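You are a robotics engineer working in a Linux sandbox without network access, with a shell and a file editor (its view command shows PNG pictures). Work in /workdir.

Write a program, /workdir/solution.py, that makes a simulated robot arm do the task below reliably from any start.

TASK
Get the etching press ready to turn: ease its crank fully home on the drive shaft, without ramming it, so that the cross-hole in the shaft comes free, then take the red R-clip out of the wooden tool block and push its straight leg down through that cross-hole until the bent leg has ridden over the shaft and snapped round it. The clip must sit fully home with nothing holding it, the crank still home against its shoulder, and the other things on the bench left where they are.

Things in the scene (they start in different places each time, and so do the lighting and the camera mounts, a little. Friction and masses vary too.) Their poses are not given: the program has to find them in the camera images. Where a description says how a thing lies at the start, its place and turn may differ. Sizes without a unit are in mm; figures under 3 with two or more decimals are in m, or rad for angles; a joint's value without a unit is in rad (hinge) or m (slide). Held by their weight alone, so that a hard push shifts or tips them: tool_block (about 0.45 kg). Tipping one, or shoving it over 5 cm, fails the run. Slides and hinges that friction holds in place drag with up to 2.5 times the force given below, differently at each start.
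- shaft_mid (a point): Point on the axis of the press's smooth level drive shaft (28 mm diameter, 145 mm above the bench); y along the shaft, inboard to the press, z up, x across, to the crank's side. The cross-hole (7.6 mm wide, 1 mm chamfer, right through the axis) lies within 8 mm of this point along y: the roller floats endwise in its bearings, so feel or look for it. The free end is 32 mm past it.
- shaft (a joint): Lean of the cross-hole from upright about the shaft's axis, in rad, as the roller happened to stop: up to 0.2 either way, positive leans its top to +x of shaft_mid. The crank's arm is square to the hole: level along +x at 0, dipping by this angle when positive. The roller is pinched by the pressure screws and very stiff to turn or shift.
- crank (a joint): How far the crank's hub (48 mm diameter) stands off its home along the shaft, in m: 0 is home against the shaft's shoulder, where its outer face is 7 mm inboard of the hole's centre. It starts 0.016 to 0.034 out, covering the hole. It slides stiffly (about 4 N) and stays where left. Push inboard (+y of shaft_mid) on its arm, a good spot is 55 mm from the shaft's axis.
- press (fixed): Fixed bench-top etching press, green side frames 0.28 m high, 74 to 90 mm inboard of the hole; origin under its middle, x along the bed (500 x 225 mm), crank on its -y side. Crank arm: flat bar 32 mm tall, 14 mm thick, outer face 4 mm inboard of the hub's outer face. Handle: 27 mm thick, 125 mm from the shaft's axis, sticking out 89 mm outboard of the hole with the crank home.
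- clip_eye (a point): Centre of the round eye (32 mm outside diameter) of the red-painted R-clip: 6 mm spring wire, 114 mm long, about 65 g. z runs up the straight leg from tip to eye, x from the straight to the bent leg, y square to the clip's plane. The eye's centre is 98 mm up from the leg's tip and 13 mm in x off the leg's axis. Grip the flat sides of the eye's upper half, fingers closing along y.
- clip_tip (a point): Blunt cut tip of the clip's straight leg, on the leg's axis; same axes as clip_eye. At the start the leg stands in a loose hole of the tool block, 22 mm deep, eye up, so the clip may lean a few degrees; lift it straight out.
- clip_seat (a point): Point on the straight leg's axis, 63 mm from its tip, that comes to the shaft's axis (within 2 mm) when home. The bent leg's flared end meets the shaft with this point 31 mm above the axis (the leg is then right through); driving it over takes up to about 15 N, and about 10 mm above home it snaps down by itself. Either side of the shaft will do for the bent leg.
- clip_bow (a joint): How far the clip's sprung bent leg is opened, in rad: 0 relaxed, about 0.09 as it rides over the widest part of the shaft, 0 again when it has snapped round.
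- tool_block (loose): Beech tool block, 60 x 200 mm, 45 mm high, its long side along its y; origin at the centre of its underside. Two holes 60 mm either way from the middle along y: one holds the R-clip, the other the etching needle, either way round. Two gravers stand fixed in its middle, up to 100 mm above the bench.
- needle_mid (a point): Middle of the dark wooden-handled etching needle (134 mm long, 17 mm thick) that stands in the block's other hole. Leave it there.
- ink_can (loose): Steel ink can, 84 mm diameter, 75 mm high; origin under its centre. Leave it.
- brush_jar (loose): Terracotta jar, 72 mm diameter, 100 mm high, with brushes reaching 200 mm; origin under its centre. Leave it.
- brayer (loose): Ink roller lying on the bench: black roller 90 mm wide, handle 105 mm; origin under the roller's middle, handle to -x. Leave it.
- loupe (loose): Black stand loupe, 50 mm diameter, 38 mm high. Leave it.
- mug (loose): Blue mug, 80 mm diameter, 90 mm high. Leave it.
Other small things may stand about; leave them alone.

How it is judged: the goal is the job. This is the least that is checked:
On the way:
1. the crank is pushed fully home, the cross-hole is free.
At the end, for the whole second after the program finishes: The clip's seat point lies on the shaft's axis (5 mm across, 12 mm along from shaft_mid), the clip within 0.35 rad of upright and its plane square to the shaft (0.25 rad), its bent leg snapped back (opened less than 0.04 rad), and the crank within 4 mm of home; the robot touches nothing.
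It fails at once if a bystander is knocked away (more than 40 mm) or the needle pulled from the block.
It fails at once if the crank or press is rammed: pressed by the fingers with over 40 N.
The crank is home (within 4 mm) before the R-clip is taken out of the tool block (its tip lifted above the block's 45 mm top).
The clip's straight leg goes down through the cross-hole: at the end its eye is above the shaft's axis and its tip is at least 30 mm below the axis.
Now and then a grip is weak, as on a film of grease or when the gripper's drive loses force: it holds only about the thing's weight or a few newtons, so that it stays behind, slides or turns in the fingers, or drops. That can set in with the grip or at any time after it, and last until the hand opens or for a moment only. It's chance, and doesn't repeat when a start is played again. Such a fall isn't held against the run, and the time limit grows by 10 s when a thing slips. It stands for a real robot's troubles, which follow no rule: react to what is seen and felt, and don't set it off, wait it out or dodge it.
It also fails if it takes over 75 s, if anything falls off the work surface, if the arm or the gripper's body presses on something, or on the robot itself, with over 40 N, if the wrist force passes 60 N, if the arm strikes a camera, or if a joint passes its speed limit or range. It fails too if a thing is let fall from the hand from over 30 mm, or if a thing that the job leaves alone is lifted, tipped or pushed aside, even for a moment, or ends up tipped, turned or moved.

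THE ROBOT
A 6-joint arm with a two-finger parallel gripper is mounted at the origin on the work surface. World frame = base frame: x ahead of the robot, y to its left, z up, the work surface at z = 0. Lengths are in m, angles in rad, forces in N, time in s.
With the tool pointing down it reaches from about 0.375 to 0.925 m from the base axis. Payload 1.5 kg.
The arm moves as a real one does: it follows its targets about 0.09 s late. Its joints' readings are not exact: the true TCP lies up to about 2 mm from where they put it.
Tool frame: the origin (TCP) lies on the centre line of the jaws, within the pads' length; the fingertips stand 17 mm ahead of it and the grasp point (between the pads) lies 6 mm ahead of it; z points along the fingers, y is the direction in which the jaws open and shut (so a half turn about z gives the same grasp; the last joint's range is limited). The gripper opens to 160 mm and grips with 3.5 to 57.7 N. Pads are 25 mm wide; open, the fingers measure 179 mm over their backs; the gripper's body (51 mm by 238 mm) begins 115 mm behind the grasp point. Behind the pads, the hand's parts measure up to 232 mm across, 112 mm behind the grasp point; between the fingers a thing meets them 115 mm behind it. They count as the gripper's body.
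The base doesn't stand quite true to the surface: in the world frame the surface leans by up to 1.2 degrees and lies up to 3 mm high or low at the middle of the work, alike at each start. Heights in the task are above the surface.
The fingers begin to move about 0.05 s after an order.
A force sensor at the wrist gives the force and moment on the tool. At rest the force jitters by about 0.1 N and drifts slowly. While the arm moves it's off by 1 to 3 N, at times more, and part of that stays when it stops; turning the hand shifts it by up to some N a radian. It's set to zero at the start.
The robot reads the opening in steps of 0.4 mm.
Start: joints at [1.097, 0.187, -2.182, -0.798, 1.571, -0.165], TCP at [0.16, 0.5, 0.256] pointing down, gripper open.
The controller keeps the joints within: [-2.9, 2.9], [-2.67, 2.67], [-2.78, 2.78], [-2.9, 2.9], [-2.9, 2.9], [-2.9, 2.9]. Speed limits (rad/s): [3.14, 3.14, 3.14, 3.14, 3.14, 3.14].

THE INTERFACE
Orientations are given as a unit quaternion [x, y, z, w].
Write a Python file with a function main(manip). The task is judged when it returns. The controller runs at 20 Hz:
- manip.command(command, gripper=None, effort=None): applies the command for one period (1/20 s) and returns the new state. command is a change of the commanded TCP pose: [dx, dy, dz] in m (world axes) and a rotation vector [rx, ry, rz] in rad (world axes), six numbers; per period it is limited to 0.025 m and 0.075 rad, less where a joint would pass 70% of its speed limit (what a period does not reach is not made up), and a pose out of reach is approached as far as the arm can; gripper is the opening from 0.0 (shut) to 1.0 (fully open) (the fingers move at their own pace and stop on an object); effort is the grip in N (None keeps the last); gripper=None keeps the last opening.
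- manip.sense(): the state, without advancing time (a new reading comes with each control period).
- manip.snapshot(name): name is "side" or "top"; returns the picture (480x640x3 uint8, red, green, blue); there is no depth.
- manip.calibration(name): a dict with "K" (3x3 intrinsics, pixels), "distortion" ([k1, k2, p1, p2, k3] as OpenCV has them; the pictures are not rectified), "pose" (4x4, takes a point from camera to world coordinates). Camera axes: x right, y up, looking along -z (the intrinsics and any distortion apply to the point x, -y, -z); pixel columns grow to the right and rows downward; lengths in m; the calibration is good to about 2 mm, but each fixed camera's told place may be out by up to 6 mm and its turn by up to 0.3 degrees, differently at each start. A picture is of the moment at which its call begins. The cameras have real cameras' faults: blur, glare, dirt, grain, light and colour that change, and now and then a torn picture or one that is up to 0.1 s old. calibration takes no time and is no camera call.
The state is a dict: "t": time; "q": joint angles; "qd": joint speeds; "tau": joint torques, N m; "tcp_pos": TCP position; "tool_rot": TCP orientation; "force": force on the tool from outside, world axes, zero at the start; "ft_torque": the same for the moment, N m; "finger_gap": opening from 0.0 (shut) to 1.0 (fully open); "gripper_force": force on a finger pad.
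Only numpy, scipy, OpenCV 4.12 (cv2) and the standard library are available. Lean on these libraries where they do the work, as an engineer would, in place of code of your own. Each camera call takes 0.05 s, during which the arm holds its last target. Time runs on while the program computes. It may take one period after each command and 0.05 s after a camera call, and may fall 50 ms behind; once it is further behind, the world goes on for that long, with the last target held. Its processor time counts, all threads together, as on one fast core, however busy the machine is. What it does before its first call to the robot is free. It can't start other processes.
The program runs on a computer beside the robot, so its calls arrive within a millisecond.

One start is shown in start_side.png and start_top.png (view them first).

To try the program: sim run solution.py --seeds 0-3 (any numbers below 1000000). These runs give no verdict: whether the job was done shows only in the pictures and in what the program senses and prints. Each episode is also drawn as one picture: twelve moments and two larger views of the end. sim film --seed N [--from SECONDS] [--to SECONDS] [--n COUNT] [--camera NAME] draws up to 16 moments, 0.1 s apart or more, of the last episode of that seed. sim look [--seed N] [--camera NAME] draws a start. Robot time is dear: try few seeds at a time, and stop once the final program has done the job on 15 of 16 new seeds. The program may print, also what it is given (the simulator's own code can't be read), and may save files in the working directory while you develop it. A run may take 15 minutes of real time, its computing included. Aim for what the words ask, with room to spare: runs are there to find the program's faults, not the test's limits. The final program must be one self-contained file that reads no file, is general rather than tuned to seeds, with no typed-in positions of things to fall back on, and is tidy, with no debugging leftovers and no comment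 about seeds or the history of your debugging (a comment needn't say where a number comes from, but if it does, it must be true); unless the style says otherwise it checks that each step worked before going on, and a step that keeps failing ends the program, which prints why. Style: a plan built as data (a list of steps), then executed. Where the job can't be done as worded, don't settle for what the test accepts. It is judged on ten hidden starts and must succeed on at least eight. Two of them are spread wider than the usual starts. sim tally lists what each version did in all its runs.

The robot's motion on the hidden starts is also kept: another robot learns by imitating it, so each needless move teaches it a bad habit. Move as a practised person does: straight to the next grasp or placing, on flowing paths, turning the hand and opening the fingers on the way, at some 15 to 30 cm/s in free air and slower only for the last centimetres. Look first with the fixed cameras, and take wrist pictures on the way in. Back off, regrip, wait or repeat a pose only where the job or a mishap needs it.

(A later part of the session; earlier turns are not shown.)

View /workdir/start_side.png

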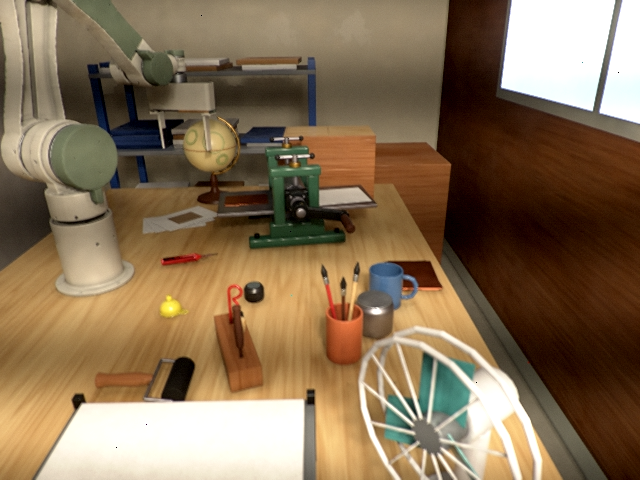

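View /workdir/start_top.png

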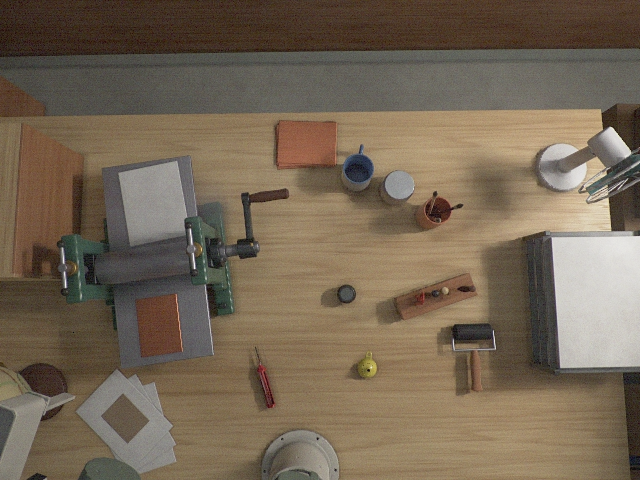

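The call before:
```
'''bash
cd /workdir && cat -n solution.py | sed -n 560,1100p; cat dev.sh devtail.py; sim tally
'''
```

```text
   560	
   561	    def __init__(self, manip):
   562	        self.manip = manip
   563	        self.state = manip.sense()
   564	        self.home = self.target = pose(self.START, Z * heading(self.pose)) @ DOWN
   565	
   566	    @property
   567	    def pose(self):
   568	        return pose(self.state["tcp_pos"], Rotation.from_quat(self.state["tool_rot"]).as_rotvec())
   569	
   570	    @property
   571	    def force(self):
   572	        return np.asarray(self.state["force"])
   573	
   574	    @property
   575	    def gap(self):
   576	        return self.state["finger_gap"] * self.OPENING
   577	
   578	    def step(self, target, gap=None, effort=None):
   579	        change = np.r_[target[:3, 3] - self.target[:3, 3], turn_between(self.target, target)]
   580	        self.state = self.manip.command(change, None if gap is None else gap / self.OPENING, effort)
   581	        self.target = target
   582	
   583	    def shift(self, change=(0, 0, 0), gap=None, effort=None):
   584	        self.step(pose(change) @ self.target, gap, effort)
   585	
   586	    def settle(self):
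   587	        for _ in range(8):
   588	            self.shift()
   589	            if np.abs(self.state["qd"]).max() < 0.01:
   590	                break
   591	
   592	    def close(self, effort):
   593	        """Close the fingers until they stop. Returns the gap."""
   594	        for tick in range(20):
   595	            before = self.gap
   596	            self.shift(gap=0.0, effort=effort)
   597	            if tick > 2 and abs(self.gap - before) < 0.5 * MM:
   598	                break
   599	        return self.gap
   600	
   601	    def glide(self, legs, smoothing=0.15, stop=None):
   602	        """Flow through the legs with rounded corners. Brakes, and returns False, once stop() is true."""
   603	        poses = np.array([self.target] + [leg.pose for leg in legs])
   604	        positions, turns = poses[:, :3, 3], Rotation.from_matrix(poses[:, :3, :3])
   605	        durations = np.maximum(np.linalg.norm(np.diff(positions, axis=0), axis=1) / [leg.speed for leg in legs],
   606	                               (turns[1:] * turns[:-1].inv()).magnitude() / self.TURN_RATE)
   607	        arrivals = np.r_[0, np.cumsum(durations + 1e-6)]
   608	        times = np.arange(-2 * smoothing, arrivals[-1] + 2 * smoothing + PERIOD, PERIOD)
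   609	        quaternions = Slerp(arrivals, turns)(np.clip(times, 0, arrivals[-1])).as_quat()
   610	        quaternions[1:] *= np.cumprod(np.sign((quaternions[1:] * quaternions[:-1]).sum(1)))[:, None]
   611	        path = np.c_[np.transpose([np.interp(times, arrivals, column) for column in positions.T]), quaternions]
   612	        nearest = min(self.INNER_REACH, np.linalg.norm(positions[:, :2], axis=1).min())
   613	        path[:, :2] *= np.maximum(nearest / np.linalg.norm(path[:, :2], axis=1), 1)[:, None]
   614	        path = gaussian_filter1d(path, smoothing / PERIOD, axis=0, mode="nearest", truncate=2.0)
   615	        for time, position, rotvec in zip(times, path[:, :3], Rotation.from_quat(path[:, 3:]).as_rotvec()):
   616	            before = self.target[:3, 3]
   617	            leg = legs[np.clip(np.searchsorted(arrivals, time) - 1, 0, len(legs) - 1)]
   618	            self.step(pose(position, rotvec), leg.gap, leg.effort)
   619	            if stop is not None and stop():
   620	                pace = self.target[:3, 3] - before
   621	                for share in (0.75, 0.5, 0.25):
   622	                    self.shift(share * pace)
   623	                return False
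   624	        return True
   625	
   626	
   627	# ------------------------------------------------------------------ the job
   628	
   629	FAST, SLOW = 0.28, 0.10           # m/s, in free air and close to things
   630	CLEAR = 0.215                     # a height above everything on the bench but the press
   631	OVER_PRESS = 0.335                # a TCP height at which the fingertips clear the press
   632	OPEN = 0.04                       # the finger gap for taking the clip
   633	FIRM, PINCH, LIGHT, FAILING = 55, 35, 14, 6    # grips in N
   634	HOVER = SHAFT_RADIUS + 18 * MM    # the clip's tip above the shaft's axis for the last look
   635	LEAN = 0.7                        # of a hand that takes up a lying clip, so that it can stand it upright
   636	SEEN = 0.5                        # correlation above which a fitted clip is believed
   637	
   638	
   639	def facing(transform, direction):
   640	    """A pose or its half turn about z, whichever has its x axis towards `direction`."""
   641	    return transform if transform[:3, 0] @ direction >= 0 else transform @ HALF_TURN
   642	
   643	
   644	def rim_grasp(clip, lean):
   645	    """The tool pose that pinches a lying clip across its eye, fingertips on the bench, leaning away from the tip."""
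   646	    up, along = clip[:3, 1] * np.sign(clip[2, 1]), clip[:3, 2]
   647	    ahead, lower = -up * np.cos(lean) - along * np.sin(lean), along * np.cos(lean) - up * np.sin(lean)
   648	    grasp = pose(apply(clip, EYE) - 3 * MM * up - FINGERTIP * ahead - (FINGER_HALF_WIDTH if lean else 0) * lower)
   649	    grasp[:3, :3] = np.c_[lower, np.cross(ahead, lower), ahead]
   650	    return facing(grasp, X)
   651	
   652	
   653	class Job:
   654	    """The steps of the plan. Each raises Failure unless it worked."""
   655	
   656	    def __init__(self, manip):
   657	        self.arm = Arm(manip)
   658	        self.cameras = {name: Camera(manip, name) for name in ("top", "side")}
   659	        self.scene = None
   660	        self.space, self.heights = Workspace(0.004), None
   661	        self.standing = None      # the clip's pose on the block
   662	        self.threaded = None      # the clip's pose as last seen in the shaft
   663	        self.lying = None         # the clip's pose after a fall
   664	        self.held = None          # the clip's pose in the tool's frame
   665	        self.zero = np.zeros(3)   # the wrist force when nothing is touched
   666	
   667	    # Feeling.
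   668	
   669	    @property
   670	    def shaft(self):
   671	        return self.scene.links["shaft"]
   672	
   673	    def tip(self):
   674	        """The held clip's tip in the hole's frame."""
   675	        return (inv(self.shaft) @ self.arm.pose @ self.held)[:3, 3]
   676	
   677	    def load(self):
   678	        """The contact force in the hole's frame."""
   679	        return (self.arm.force - self.zero) @ self.shaft[:3, :3]
   680	
   681	    def empty_handed(self):
   682	        return self.arm.gap < 2.5 * MM
   683	
   684	    def check_held(self):
   685	        if self.empty_handed():
   686	            raise ClipLost("the clip has slipped out of the fingers")
   687	
   688	    # Seeing.
   689	
   690	    def side_view(self, floor=200):
   691	        camera = self.cameras["side"]
   692	        return [(camera, red_lines(camera.picture(), floor))]
   693	
   694	    def past_fingers(self, points):
   695	        return apply(inv(self.arm.pose), points)[:, 2] > FINGERTIP + 4 * MM
   696	
   697	    def see_standing(self, views, holes):
   698	        """The clip's pose on the block, in one of these holes, and how well it fits."""
   699	        block = self.scene.links["block"]
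   700	        blurred = [(camera, cv2.GaussianBlur(lines, (0, 0), 0.8)) for camera, lines in views]
   701	        models = [clip_in_block(block @ hole, quarter * np.pi / 2) for hole in holes for quarter in range(-1, 3)]
   702	        found = sorted(((*model.search(blurred), model) for model in models), key=lambda result: -result[0])
   703	        fits = [model.fit(views, values, lambda points: apply(inv(block), points)[:, 2] > 0.046)
   704	                for score, values, model in found[:3] if score >= 0.8 * found[0][0]]
   705	        clip, quality = max(fits, key=lambda fit: fit[1])
   706	        return inv(block) @ clip, quality
   707	
   708	    def see_in_hand(self):
   709	        """Measure how the clip sits between the fingers."""
   710	        views, tool = self.side_view(), self.arm.pose
   711	        model = clip_in_hand(tool @ self.held)
   712	        clip, quality = model.fit(views, model.search(views)[1], self.past_fingers)
   713	        if quality < SEEN:
   714	            raise Failure("the clip cannot be made out in the hand")
   715	        self.held = inv(tool) @ clip
   716	
   717	    def see_in_shaft(self):
   718	        """Look for the clip in the cross-hole. Returns whether it is there."""
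   719	        def visible(points):
   720	            behind_shaft_end = np.linalg.norm(apply(inv(self.shaft), points)[:, ::2] + (0, 0.009), axis=1) < SHAFT_RADIUS
   721	            return self.past_fingers(points) & ~behind_shaft_end
   722	
   723	        views, model = self.side_view(), clip_in_shaft(self.shaft)
   724	        clip, quality = model.fit(views, model.search(views)[1], visible)
   725	        self.threaded = clip if quality > SEEN else None
   726	        return self.threaded is not None
   727	
   728	    # Moving.
   729	
   730	    def nudge(self, change):
   731	        """Move by `change` in the hole's frame with the clip in hand."""
   732	        self.arm.shift(self.shaft[:3, :3] @ change)
   733	        self.check_held()
   734	
   735	    def creep(self, step, arrived, complaint):
   736	        """Move by `step` each period until arrived() is true."""
   737	        for _ in range(55):
   738	            self.arm.shift(step)
   739	            if arrived():
   740	                return
   741	        raise Failure(complaint)
   742	
   743	    def open_by(self, amount):
   744	        gap = self.arm.gap + amount
   745	        for _ in range(10):
   746	            self.arm.shift(gap=gap)
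   747	            if self.arm.gap > gap - amount / 2:
   748	                break
   749	
   750	    def close_on(self, clip, effort):
   751	        """Close the fingers on the flat sides of a clip whose pose is known."""
   752	        self.arm.settle()
   753	        held = inv(self.arm.pose) @ clip
   754	        pitch = np.arctan2(-held[0, 2], -held[2, 2])
   755	        self.held = pose(held[:3, 3] * (1, 0, 1), Y * pitch) @ facing(DOWN, held[:3, 0])    # the pads centre it
   756	        gap = self.arm.close(effort)
   757	        self.check_held()
   758	        if gap > 10 * MM:
   759	            raise ClipLost("the fingers have closed on something thicker than the clip")
   760	
   761	    def block_grasp(self):
   762	        """Where to grip the standing clip: (tool pose, clip pose once the pads have set it upright)."""
   763	        pitch = np.arcsin(-self.standing[2, 0])
   764	        mid_hole = HOLE_DEPTH / 2 * Z
   765	        upright = (self.scene.links["block"] @ pose(apply(self.standing, mid_hole), Z * heading(self.standing))
   766	                   @ pose(rotvec=Y * pitch) @ pose(-mid_hole))
   767	        return facing(upright @ GRASP, X), upright
   768	
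   769	    def over_hole(self, height):
   770	        """The tool pose that holds the clip in line with the hole, its tip at `height` above the shaft's axis."""
   771	        return facing(self.shaft @ pose(height * Z), (self.arm.target @ self.held)[:3, 0]) @ inv(self.held)
   772	
   773	    # The steps.
   774	
   775	    def survey(self):
   776	        images = {name: camera.picture() for name, camera in self.cameras.items()}
   777	        views = [(camera, red_lines(images[name])) for name, camera in self.cameras.items()]
   778	        self.scene = scene = Scene(self.cameras, images)
   779	        if not (scene.find_press() and scene.find_crank()):
   780	            raise Failure("the press and its crank cannot be made out in the pictures")
   781	        scene.refine(["robot", "press", "shaft", "crank"], (2,))
   782	        tried = []
   783	        for agreement in scene.block_candidates(views):
   784	            standing, quality = self.see_standing(views, BLOCK_HOLES) if agreement > 0.33 else (None, 0.0)
   785	            tried.append((agreement * quality, quality, scene.state.copy(), list(scene.matches), standing))
   786	            if tried[-1][0] > 0.43:
   787	                break
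   788	        merit, quality, state, scene.matches, self.standing = max(tried, key=lambda attempt: attempt[0])
   789	        scene.adopt(state)
   790	        if merit < 0.22 or quality < SEEN:
   791	            raise Failure("the tool block with the clip in it cannot be made out in the pictures")
   792	
   793	    def reach_crank(self):
   794	        """Bring the shut fingers down outboard of the crank's arm, the hand's long side across the shaft."""
   795	        press, start = self.scene.links["press"], self.arm.target
   796	        ready = press @ pose(rotvec=Z * np.pi / 2) @ DOWN
   797	        ready[:3, 3] = apply(self.scene.links["crank"], (0.055, ARM_FACE - FINGER_HALF_WIDTH - 0.011, 0)) + 0.014 * Z
   798	        above = at_height(pose(-0.02 * press[:3, 1]) @ ready, OVER_PRESS)
   799	        climb = at_height(pose(0.3 * (above[:3, 3] - start[:3, 3])) @ start, OVER_PRESS)
   800	        legs = [Leg(climb, FAST, 0.0), Leg(above, FAST), Leg(pose(0.04 * Z) @ ready, FAST), Leg(ready, 0.13)]
   801	        if not self.arm.glide(legs, stop=lambda: np.linalg.norm(self.arm.force) > 10):
   802	            raise Failure("the hand met something on its way to the crank")
   803	
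   804	    def push_crank(self):
   805	        """Push along the shaft, ever slower as the force grows, until the crank stands against its shoulder."""
   806	        self.zero = self.arm.force
   807	        stations = []
   808	        for tick in range(140):
   809	            load = self.load()
   810	            face = self.arm.pose[:3, 3] + FINGER_HALF_WIDTH * self.shaft[:3, 1]
   811	            stations.append(apply(inv(self.shaft), face)[1] - ARM_FACE)
   812	            near_home = stations[-1] > -0.012
   813	            if near_home and -load[1] > 13.5 and np.ptp(stations[-4:]) < 0.25 * MM:
   814	                self.scene.felt_face = face
   815	                self.scene.solve(0.5)
   816	                return
   817	            if stations[-1] > 0.02 or np.linalg.norm(load) > 30:
   818	                raise Failure("the crank did not stop against its shoulder")
   819	            speed = min(0.012 * (tick + 1), 0.04) * np.clip(1 + load[1] / 20, 0, 1)
   820	            self.arm.shift(self.shaft[:3, :3] @ (speed * PERIOD * Y + 2e-5 * load * (1, 0, 1)))
   821	        raise Failure("the crank does not slide home")
   822	
   823	    def reach_clip(self):
   824	        grasp, _ = self.block_grasp()
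   825	        outboard, height = -self.shaft[:3, 1], CLEAR + FINGERTIP
   826	        off = pose(0.022 * outboard) @ self.arm.target
   827	        self.arm.glide([Leg(off, 0.12), Leg(at_height(pose(0.04 * outboard) @ off, height), FAST),
   828	                        Leg(at_height(grasp, height), FAST, OPEN), Leg(pose(0.025 * Z) @ grasp, FAST), Leg(grasp, SLOW)])
   829	
   830	    def grip_clip(self):
< truncated lines 272-351 >
...(self):
   911	        if not self.see_in_shaft():
   912	            raise ClipLost("the clip is not on the shaft")
   913	        proud = apply(inv(self.shaft) @ self.threaded, SEAT * Z)[2]
   914	        if proud > 5 * MM:
   915	            raise Failure(f"the clip stands {proud / MM:.0f} mm proud")
   916	
   917	    # Steps that only a mishap calls for.
   918	
   919	    def reopen(self):
   920	        """Let the clip back down into the block and open the fingers for a fresh grip."""
   921	        self.arm.glide([Leg(self.block_grasp()[0], 0.03, OPEN)], smoothing=0.1)
   922	
   923	    def back_off(self):
   924	        rise = max(HOVER - self.tip()[2], 0)
   925	        self.arm.glide([Leg(pose(rise * self.shaft[:3, 2]) @ self.arm.target, SLOW)], smoothing=0.1)
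   926	        self.check_held()
   927	
   928	    def uncover(self):
   929	        """Open the hand and raise it, if it is low enough to hide the clip."""
   930	        rise = np.clip(0.26 - self.arm.target[2, 3], 0, 0.045)
   931	        self.arm.glide([Leg(pose(rise * Z) @ self.arm.target, 0.15, 0.03)], smoothing=0.1)
   932	
   933	    def find_in_block(self):
   934	        standing, quality = self.see_standing(self.side_view(floor=30), [BLOCK_HOLES[int(self.standing[1, 3] > 0)]])
   935	        if quality < 0.6:
   936	            raise Failure("the clip is not in the block")
   937	        self.standing = standing
   938	        self.arm.glide(self.approach(self.block_grasp()[0], OPEN), smoothing=0.12)
   939	
   940	    def find_on_shaft(self):
   941	        if not self.see_in_shaft():
   942	            raise Failure("the clip is not on the shaft")
   943	
   944	    def regrip_on_shaft(self):
   945	        clip = facing(self.shaft @ pose(Z * (inv(self.shaft) @ self.threaded)[2, 3]), self.threaded[:3, 0])
   946	        self.arm.glide(self.approach(facing(clip @ GRASP, X), 0.03), smoothing=0.12)
   947	        self.zero = self.arm.force
   948	        self.close_on(clip, FIRM)
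   949	
   950	    def find_on_bench(self):
   951	        """Take the arm out of the way and look for a new red thing lying on the bench."""
   952	        start = self.arm.target
   953	        self.arm.glide([Leg(at_height(start, OVER_PRESS), FAST), Leg(at_height(self.arm.home, OVER_PRESS), FAST)])
   954	        top, bench, space = self.cameras["top"], self.scene.links["bench"], self.space
   955	        new = np.maximum(red_lines(top.picture()) - cv2.dilate(red_lines(self.scene.images["top"]), np.ones((3, 3))), 0)
   956	        (x, y, _), = space.search([(space.view(top, new, 0), lambda x, y: np.exp(-(x * x + y * y) / 0.04 ** 2),
   957	                                    cv2.TM_CCOEFF)], 0.075, np.zeros(1), 1)
   958	        views, models = [(top, new)], [clip_on_bench(bench @ pose((x, y, 0)), side) for side in (1, -1)]
   959	        fits = [model.fit(views, model.search(views)[1], lambda points: points[:, 2] < 1) for model in models]
   960	        self.lying, quality = max(fits, key=lambda fit: fit[1])
   961	        if quality < 0.65:
   962	            raise Failure("the clip is not seen lying flat on the bench")
   963	        self.heights = self.scene.height_map(space, -60 * np.sign(self.standing[1, 3]))
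   964	
   965	    def has_room(self, clip, lean):
   966	        """Whether the hand can reach a lying clip with this lean and keep clear of everything else."""
   967	        grasp = rim_grasp(clip, lean)
   968	        points = np.vstack([apply(grasp, HAND), apply(clip, WIRE)])
   969	        below = self.space.lookup(self.heights, points)
   970	        reach = np.linalg.norm(apply(grasp, [(0, 0, 0), (0, 0, -0.3)])[:, :2], axis=1)
   971	        return ((below == 0) | (points[:, 2] > below + 5 * MM)).all() and 0.375 < reach.min() and reach.max() < 0.85
   972	
   973	    def set_down_at(self, grasp, legs):
   974	        """Follow the legs to above a pose on the bench, then feel for the bench and stop just clear of it."""
   975	        legs = legs + [Leg(pose(0.05 * Z) @ grasp, FAST), Leg(pose(0.006 * Z) @ grasp, SLOW)]
   976	        if not self.arm.glide(legs, stop=lambda: np.linalg.norm(self.arm.force) > 8):
   977	            raise Failure("the hand met something on its way to the bench")
   978	        self.arm.settle()
   979	        zero = self.arm.force
   980	        self.creep(-0.3 * MM * Z, lambda: (self.arm.force - zero)[2] > 1.2, "the bench is not where it should be")
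   981	        self.creep(0.3 * MM * Z, lambda: np.linalg.norm(self.arm.force - zero) < 1, "the fingers do not come off the bench")
   982	        self.arm.shift(0.3 * MM * Z)
   983	        self.arm.settle()
   984	
   985	    def pinch(self, lean):
   986	        grasp = rim_grasp(self.lying, lean)
   987	        start = self.arm.target
   988	        height = OVER_PRESS if start[2, 3] > 0.1 else CLEAR + FINGERTIP
   989	        self.set_down_at(grasp, [Leg(at_height(start, height), FAST, 0.052), Leg(at_height(grasp, height), FAST)])
   990	        if not 24 * MM < self.arm.close(PINCH) < 36 * MM:
   991	            raise ClipLost("the fingers have missed the clip's eye")
   992	        held = inv(grasp) @ self.lying
   993	        self.held = pose(-apply(held, EYE)[1] * Y) @ held    # the pads centre the eye
   994	
   995	    def make_room(self):
   996	        """If a leaning hand has no room at the clip, move the clip with an upright one to the nearest place that has."""
   997	        if self.has_room(self.lying, LEAN):
   998	            return
   999	        if not self.has_room(self.lying, 0):
  1000	            raise Failure("there is no room for the hand where the clip lies")
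  1001	        eye, start_heading = apply(self.lying, EYE), heading(rim_grasp(self.lying, 0))
  1002	        shifts = np.arange(-0.21, 0.211, 0.03)
  1003	        moves = sorted(itertools.product(shifts, shifts, np.arange(-4, 5) * np.pi / 6), key=lambda m: np.hypot(*m[:2]) + 0.04 * abs(m[2]))
  1004	        bench = self.scene.links["bench"][:3, :3]
  1005	        for x, y, turn in moves:
  1006	            move = pose(eye + bench @ (x, y, 0), bench @ Z * turn) @ pose(-eye)
  1007	            if abs(start_heading + turn) < 2 and self.has_room(move @ self.lying, LEAN) and self.has_room(move @ self.lying, 0):
  1008	                break
  1009	        else:
  1010	            raise Failure("there is no free place on the bench to take the clip up from")
  1011	        self.pinch(0)
  1012	        start, grasp = self.arm.target, move @ rim_grasp(self.lying, 0)
  1013	        self.set_down_at(grasp, [Leg(pose(0.02 * Z) @ start, 0.06), Leg(at_height(start, CLEAR), FAST), Leg(at_height(grasp, CLEAR), FAST)])
  1014	        self.check_held()
  1015	        self.lying = move @ self.lying
  1016	        self.open_by(20 * MM)
  1017	
  1018	    def pinch_lying_clip(self):
  1019	        self.pinch(LEAN)
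  1020	
  1021	    def stand_clip_up(self):
  1022	        """Turn the pinched clip upright, the hand outboard of it, and feel for the hub's face with its tip."""
  1023	        start = self.arm.target
  1024	        clip = self.shaft @ pose((0, -0.012, SHAFT_RADIUS + 5 * MM))
  1025	        beside = (clip if self.held[2, 1] > 0 else clip @ HALF_TURN) @ inv(self.held)
  1026	        above = pose(0.09 * Z - 0.04 * self.shaft[:3, 1]) @ beside
  1027	        upright = pose((start[:3, 3] + above[:3, 3]) / 2, Z * (heading(start) + heading(above)) / 2) @ DOWN
  1028	        self.arm.glide([Leg(pose(0.02 * Z) @ start, 0.05), Leg(at_height(start, 0.25), 0.2), Leg(at_height(upright, OVER_PRESS), 0.1),
  1029	                        Leg(above, 0.1), Leg(pose(0.012 * Z) @ beside, SLOW)], stop=self.empty_handed)
  1030	        self.check_held()
  1031	        self.arm.settle()
  1032	        self.see_in_hand()
  1033	        beside = facing(clip, (self.arm.target @ self.held)[:3, 0]) @ inv(self.held)
  1034	        self.arm.glide([Leg(beside, 0.06)], smoothing=0.1)
  1035	        self.arm.settle()
  1036	        self.zero = self.arm.force
  1037	        self.creep(0.6 * MM * self.shaft[:3, 1], lambda: self.load()[1] < -0.6, "the tip does not meet the hub")
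  1038	        swing = (HUB_FACE - 3 * MM - self.tip()[1]) / EYE[2] * np.sign((inv(self.shaft) @ self.arm.pose @ self.held)[1, 1])
  1039	        self.held = self.held @ pose(EYE, X * swing) @ pose(-EYE)
  1040	        self.arm.glide([Leg(self.over_hole(SHAFT_RADIUS + 8 * MM), 0.05)], smoothing=0.1)
  1041	
  1042	    def approach(self, grasp, gap):
  1043	        """Legs that end by moving along the fingers to a grasp, by way of a safe height if it is not close by."""
  1044	        start, before = self.arm.target, grasp @ pose(-0.025 * Z)
  1045	        legs = [Leg(before, FAST, gap), Leg(grasp, SLOW, gap)]
  1046	        if np.linalg.norm((grasp - start)[:2, 3]) < 0.03 and np.linalg.norm(turn_between(start, grasp)) < 0.5:
  1047	            return legs
  1048	        return [Leg(at_height(start, OVER_PRESS), FAST, gap), Leg(at_height(grasp @ pose(-0.06 * Z), OVER_PRESS), FAST),
  1049	                Leg(grasp @ pose(-0.06 * Z), FAST)] + legs
  1050	
  1051	
  1052	# Each step names the next one, and the one to go to if it fails (None: give up). A lost clip leads to "uncover".
  1053	Step = namedtuple("Step", "action then on_failure tries")
  1054	
  1055	PLAN = [
  1056	    Step("survey", "reach_crank", "survey", 4),
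  1057	    Step("reach_crank", "push_crank", None, 1),
  1058	    Step("push_crank", "reach_clip", None, 1),
  1059	    Step("reach_clip", "grip_clip", None, 1),
  1060	    Step("grip_clip", "carry_clip", None, 3),
  1061	    Step("carry_clip", "aim_clip", "reopen", 5),
  1062	    Step("aim_clip", "thread_leg", "aim_clip", 4),
  1063	    Step("thread_leg", "drive_home", "back_off", 4),
  1064	    Step("drive_home", "let_go", "back_off", 4),
  1065	    Step("let_go", "check_seated", None, 1),
  1066	    Step("check_seated", None, "regrip_on_shaft", 4),
  1067	
  1068	    Step("reopen", "grip_clip", None, 1),
  1069	    Step("back_off", "aim_clip", None, 2),
  1070	    Step("uncover", "find_in_block", None, 1),
  1071	    Step("find_in_block", "grip_clip", "find_on_shaft", 4),
  1072	    Step("find_on_shaft", "check_seated", "find_on_bench", 4),
  1073	    Step("regrip_on_shaft", "drive_home", None, 3),
  1074	    Step("find_on_bench", "make_room", "find_on_bench", 2),
  1075	    Step("make_room", "pinch_lying_clip", None, 3),
  1076	    Step("pinch_lying_clip", "stand_clip_up", None, 3),
  1077	    Step("stand_clip_up", "aim_clip", None, 3),
  1078	]
  1079	
  1080	
  1081	def main(manip):
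  1082	    job, steps, failures = Job(manip), {step.action: step for step in PLAN}, Counter()
  1083	    step = PLAN[0]
  1084	    while step is not None:
  1085	        try:
  1086	            getattr(job, step.action)()
  1087	            step = steps.get(step.then)
  1088	        except Failure as failure:
  1089	            print(f"{step.action}: {failure}")
  1090	            failures[step.action] += 1
  1091	            remedy = "uncover" if isinstance(failure, ClipLost) else step.on_failure
  1092	            if remedy is None or failures[step.action] >= step.tries:
  1093	                print(f"Giving up at step '{step.action}': {failure}.")
  1094	                return
  1095	            step = steps[remedy]
  1096	    print("Done: the crank is home and the clip is seated.")
(cat solution.py; echo "INJECT=[$2]"; cat devtail.py) > dev.py; sim run dev.py --seeds $1 | grep -v -e printed

import pickle as _p, time as _t
_main=main
class _Rec:
    def __init__(s,m): s.m=m;s.log=[];s.pics=[];s.tag='';s.job=None;s.ev=[];s.n={};s.f=None;s.g=None;s.e=None
    def sense(s): return s.m.sense()
    def calibration(s,n): return s.m.calibration(n)
    def snapshot(s,n):
        im=s.m.snapshot(n);s.pics.append((s.tag,n,s.m.sense(),im));return im
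    def command(s,c,g=None,e=None):
        s.n[s.tag]=s.n.get(s.tag,0)+1
        if g is not None: s.g=g
        if e is not None: s.e=e
        g,e=s.g,s.e
        for kind,tag,t0,dur in INJECT:
            if s.tag==tag and s.n[tag]==t0: s.f=[kind,dur]
        if s.f and s.f[1]>0 and not (s.g or 0)>.02:
            s.f[1]-=1
            if s.f[0]=='weak':e=3.5
            else:g=s.f[0]
        else: s.f=None
        st=s.m.command(c,g,e);s.log.append((s.tag,s.job.arm.target.copy(),st));return st
def main(m):
    r=_Rec(m)
    def wrap(name):
        f=getattr(Job,name)
        def g(self):
            r.job=self;r.tag=name
            try: return f(self)
            finally: r.ev.append((name,m.sense()['t'],None if self.scene is None else self.scene.state.copy(),None if self.held is None else self.held.copy(),self.arm.pose,self.standing))
        return g
    orig={st.action:getattr(Job,st.action) for st in PLAN}
    for n in orig: setattr(Job,n,wrap(n))
    fit=ClipModel.fit;Q=[]
    def fit2(self,*a,**k):
        o=fit(self,*a,**k);Q.append('%s %.2f'%(r.tag[:8],o[1]));return o
    ClipModel.fit=fit2
    try: _main(r)
    finally:
        ClipModel.fit=fit
        for n in orig: setattr(Job,n,orig[n])
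        key='%d'%(abs(m.calibration('top')['pose'][0,3])*1e7%1e5)
        print('key',key,' '.join('%s@%.1f'%(e[0][:8],e[1]) for e in r.ev));print(Q)
        _p.dump(dict(log=r.log,pics=r.pics,ev=r.ev,cal={c:m.calibration(c) for c in('top','side')}),open(f'runs/{key}.pkl','wb'))
versions 1-1: 1 runs
version 2, probe.py: 11 runs, on seeds 1-11; peak wrist force 0 N, highest fall 0 mm, largest shift of a thing to be left alone 0 mm
version 3, exp1.py: 1 runs, on seeds 5; peak wrist force 26 N, highest fall 0 mm, largest shift of a thing to be left alone 6 mm
version 4, dev.py: 12 runs, on seeds 0-11; peak wrist force 21 N, highest fall 1 mm, largest shift of a thing to be left alone 2 mm
version 5, dev.py: 16 runs, on seeds 12-27; peak wrist force 24 N, highest fall 1 mm, largest shift of a thing to be left alone 3 mm
version 6, probe.py: 48 runs, on seeds 28-75; peak wrist force 0 N, highest fall 0 mm, largest shift of a thing to be left alone 0 mm
version 7, dev.py: 6 runs, on seeds 13,20,22,25,27,31; peak wrist force 18 N, highest fall 1 mm, largest shift of a thing to be left alone 1 mm
version 8, dev.py: 1 runs, on seeds 5; peak wrist force 18 N, highest fall 188 mm, largest shift of a thing to be left alone 0 mm
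version 9, dev.py: 1 runs, on seeds 8; peak wrist force 15 N, highest fall 173 mm, largest shift of a thing to be left alone 0 mm
version 10, dev.py: 1 runs, on seeds 5; peak wrist force 18 N, highest fall 157 mm, largest shift of a thing to be left alone 0 mm
version 11, dev.py: 1 runs, on seeds 8; peak wrist force 54 N, highest fall 189 mm, largest shift of a thing to be left alone 0 mm
version 12, dev.py: 1 runs, on seeds 11; peak wrist force 31 N, highest fall 158 mm, largest shift of a thing to be left alone 0 mm
version 13, dev.py: 1 runs, on seeds 8; peak wrist force 15 N, highest fall 173 mm, largest shift of a thing to be left alone 0 mm
The program as it stands hasn't run.
```

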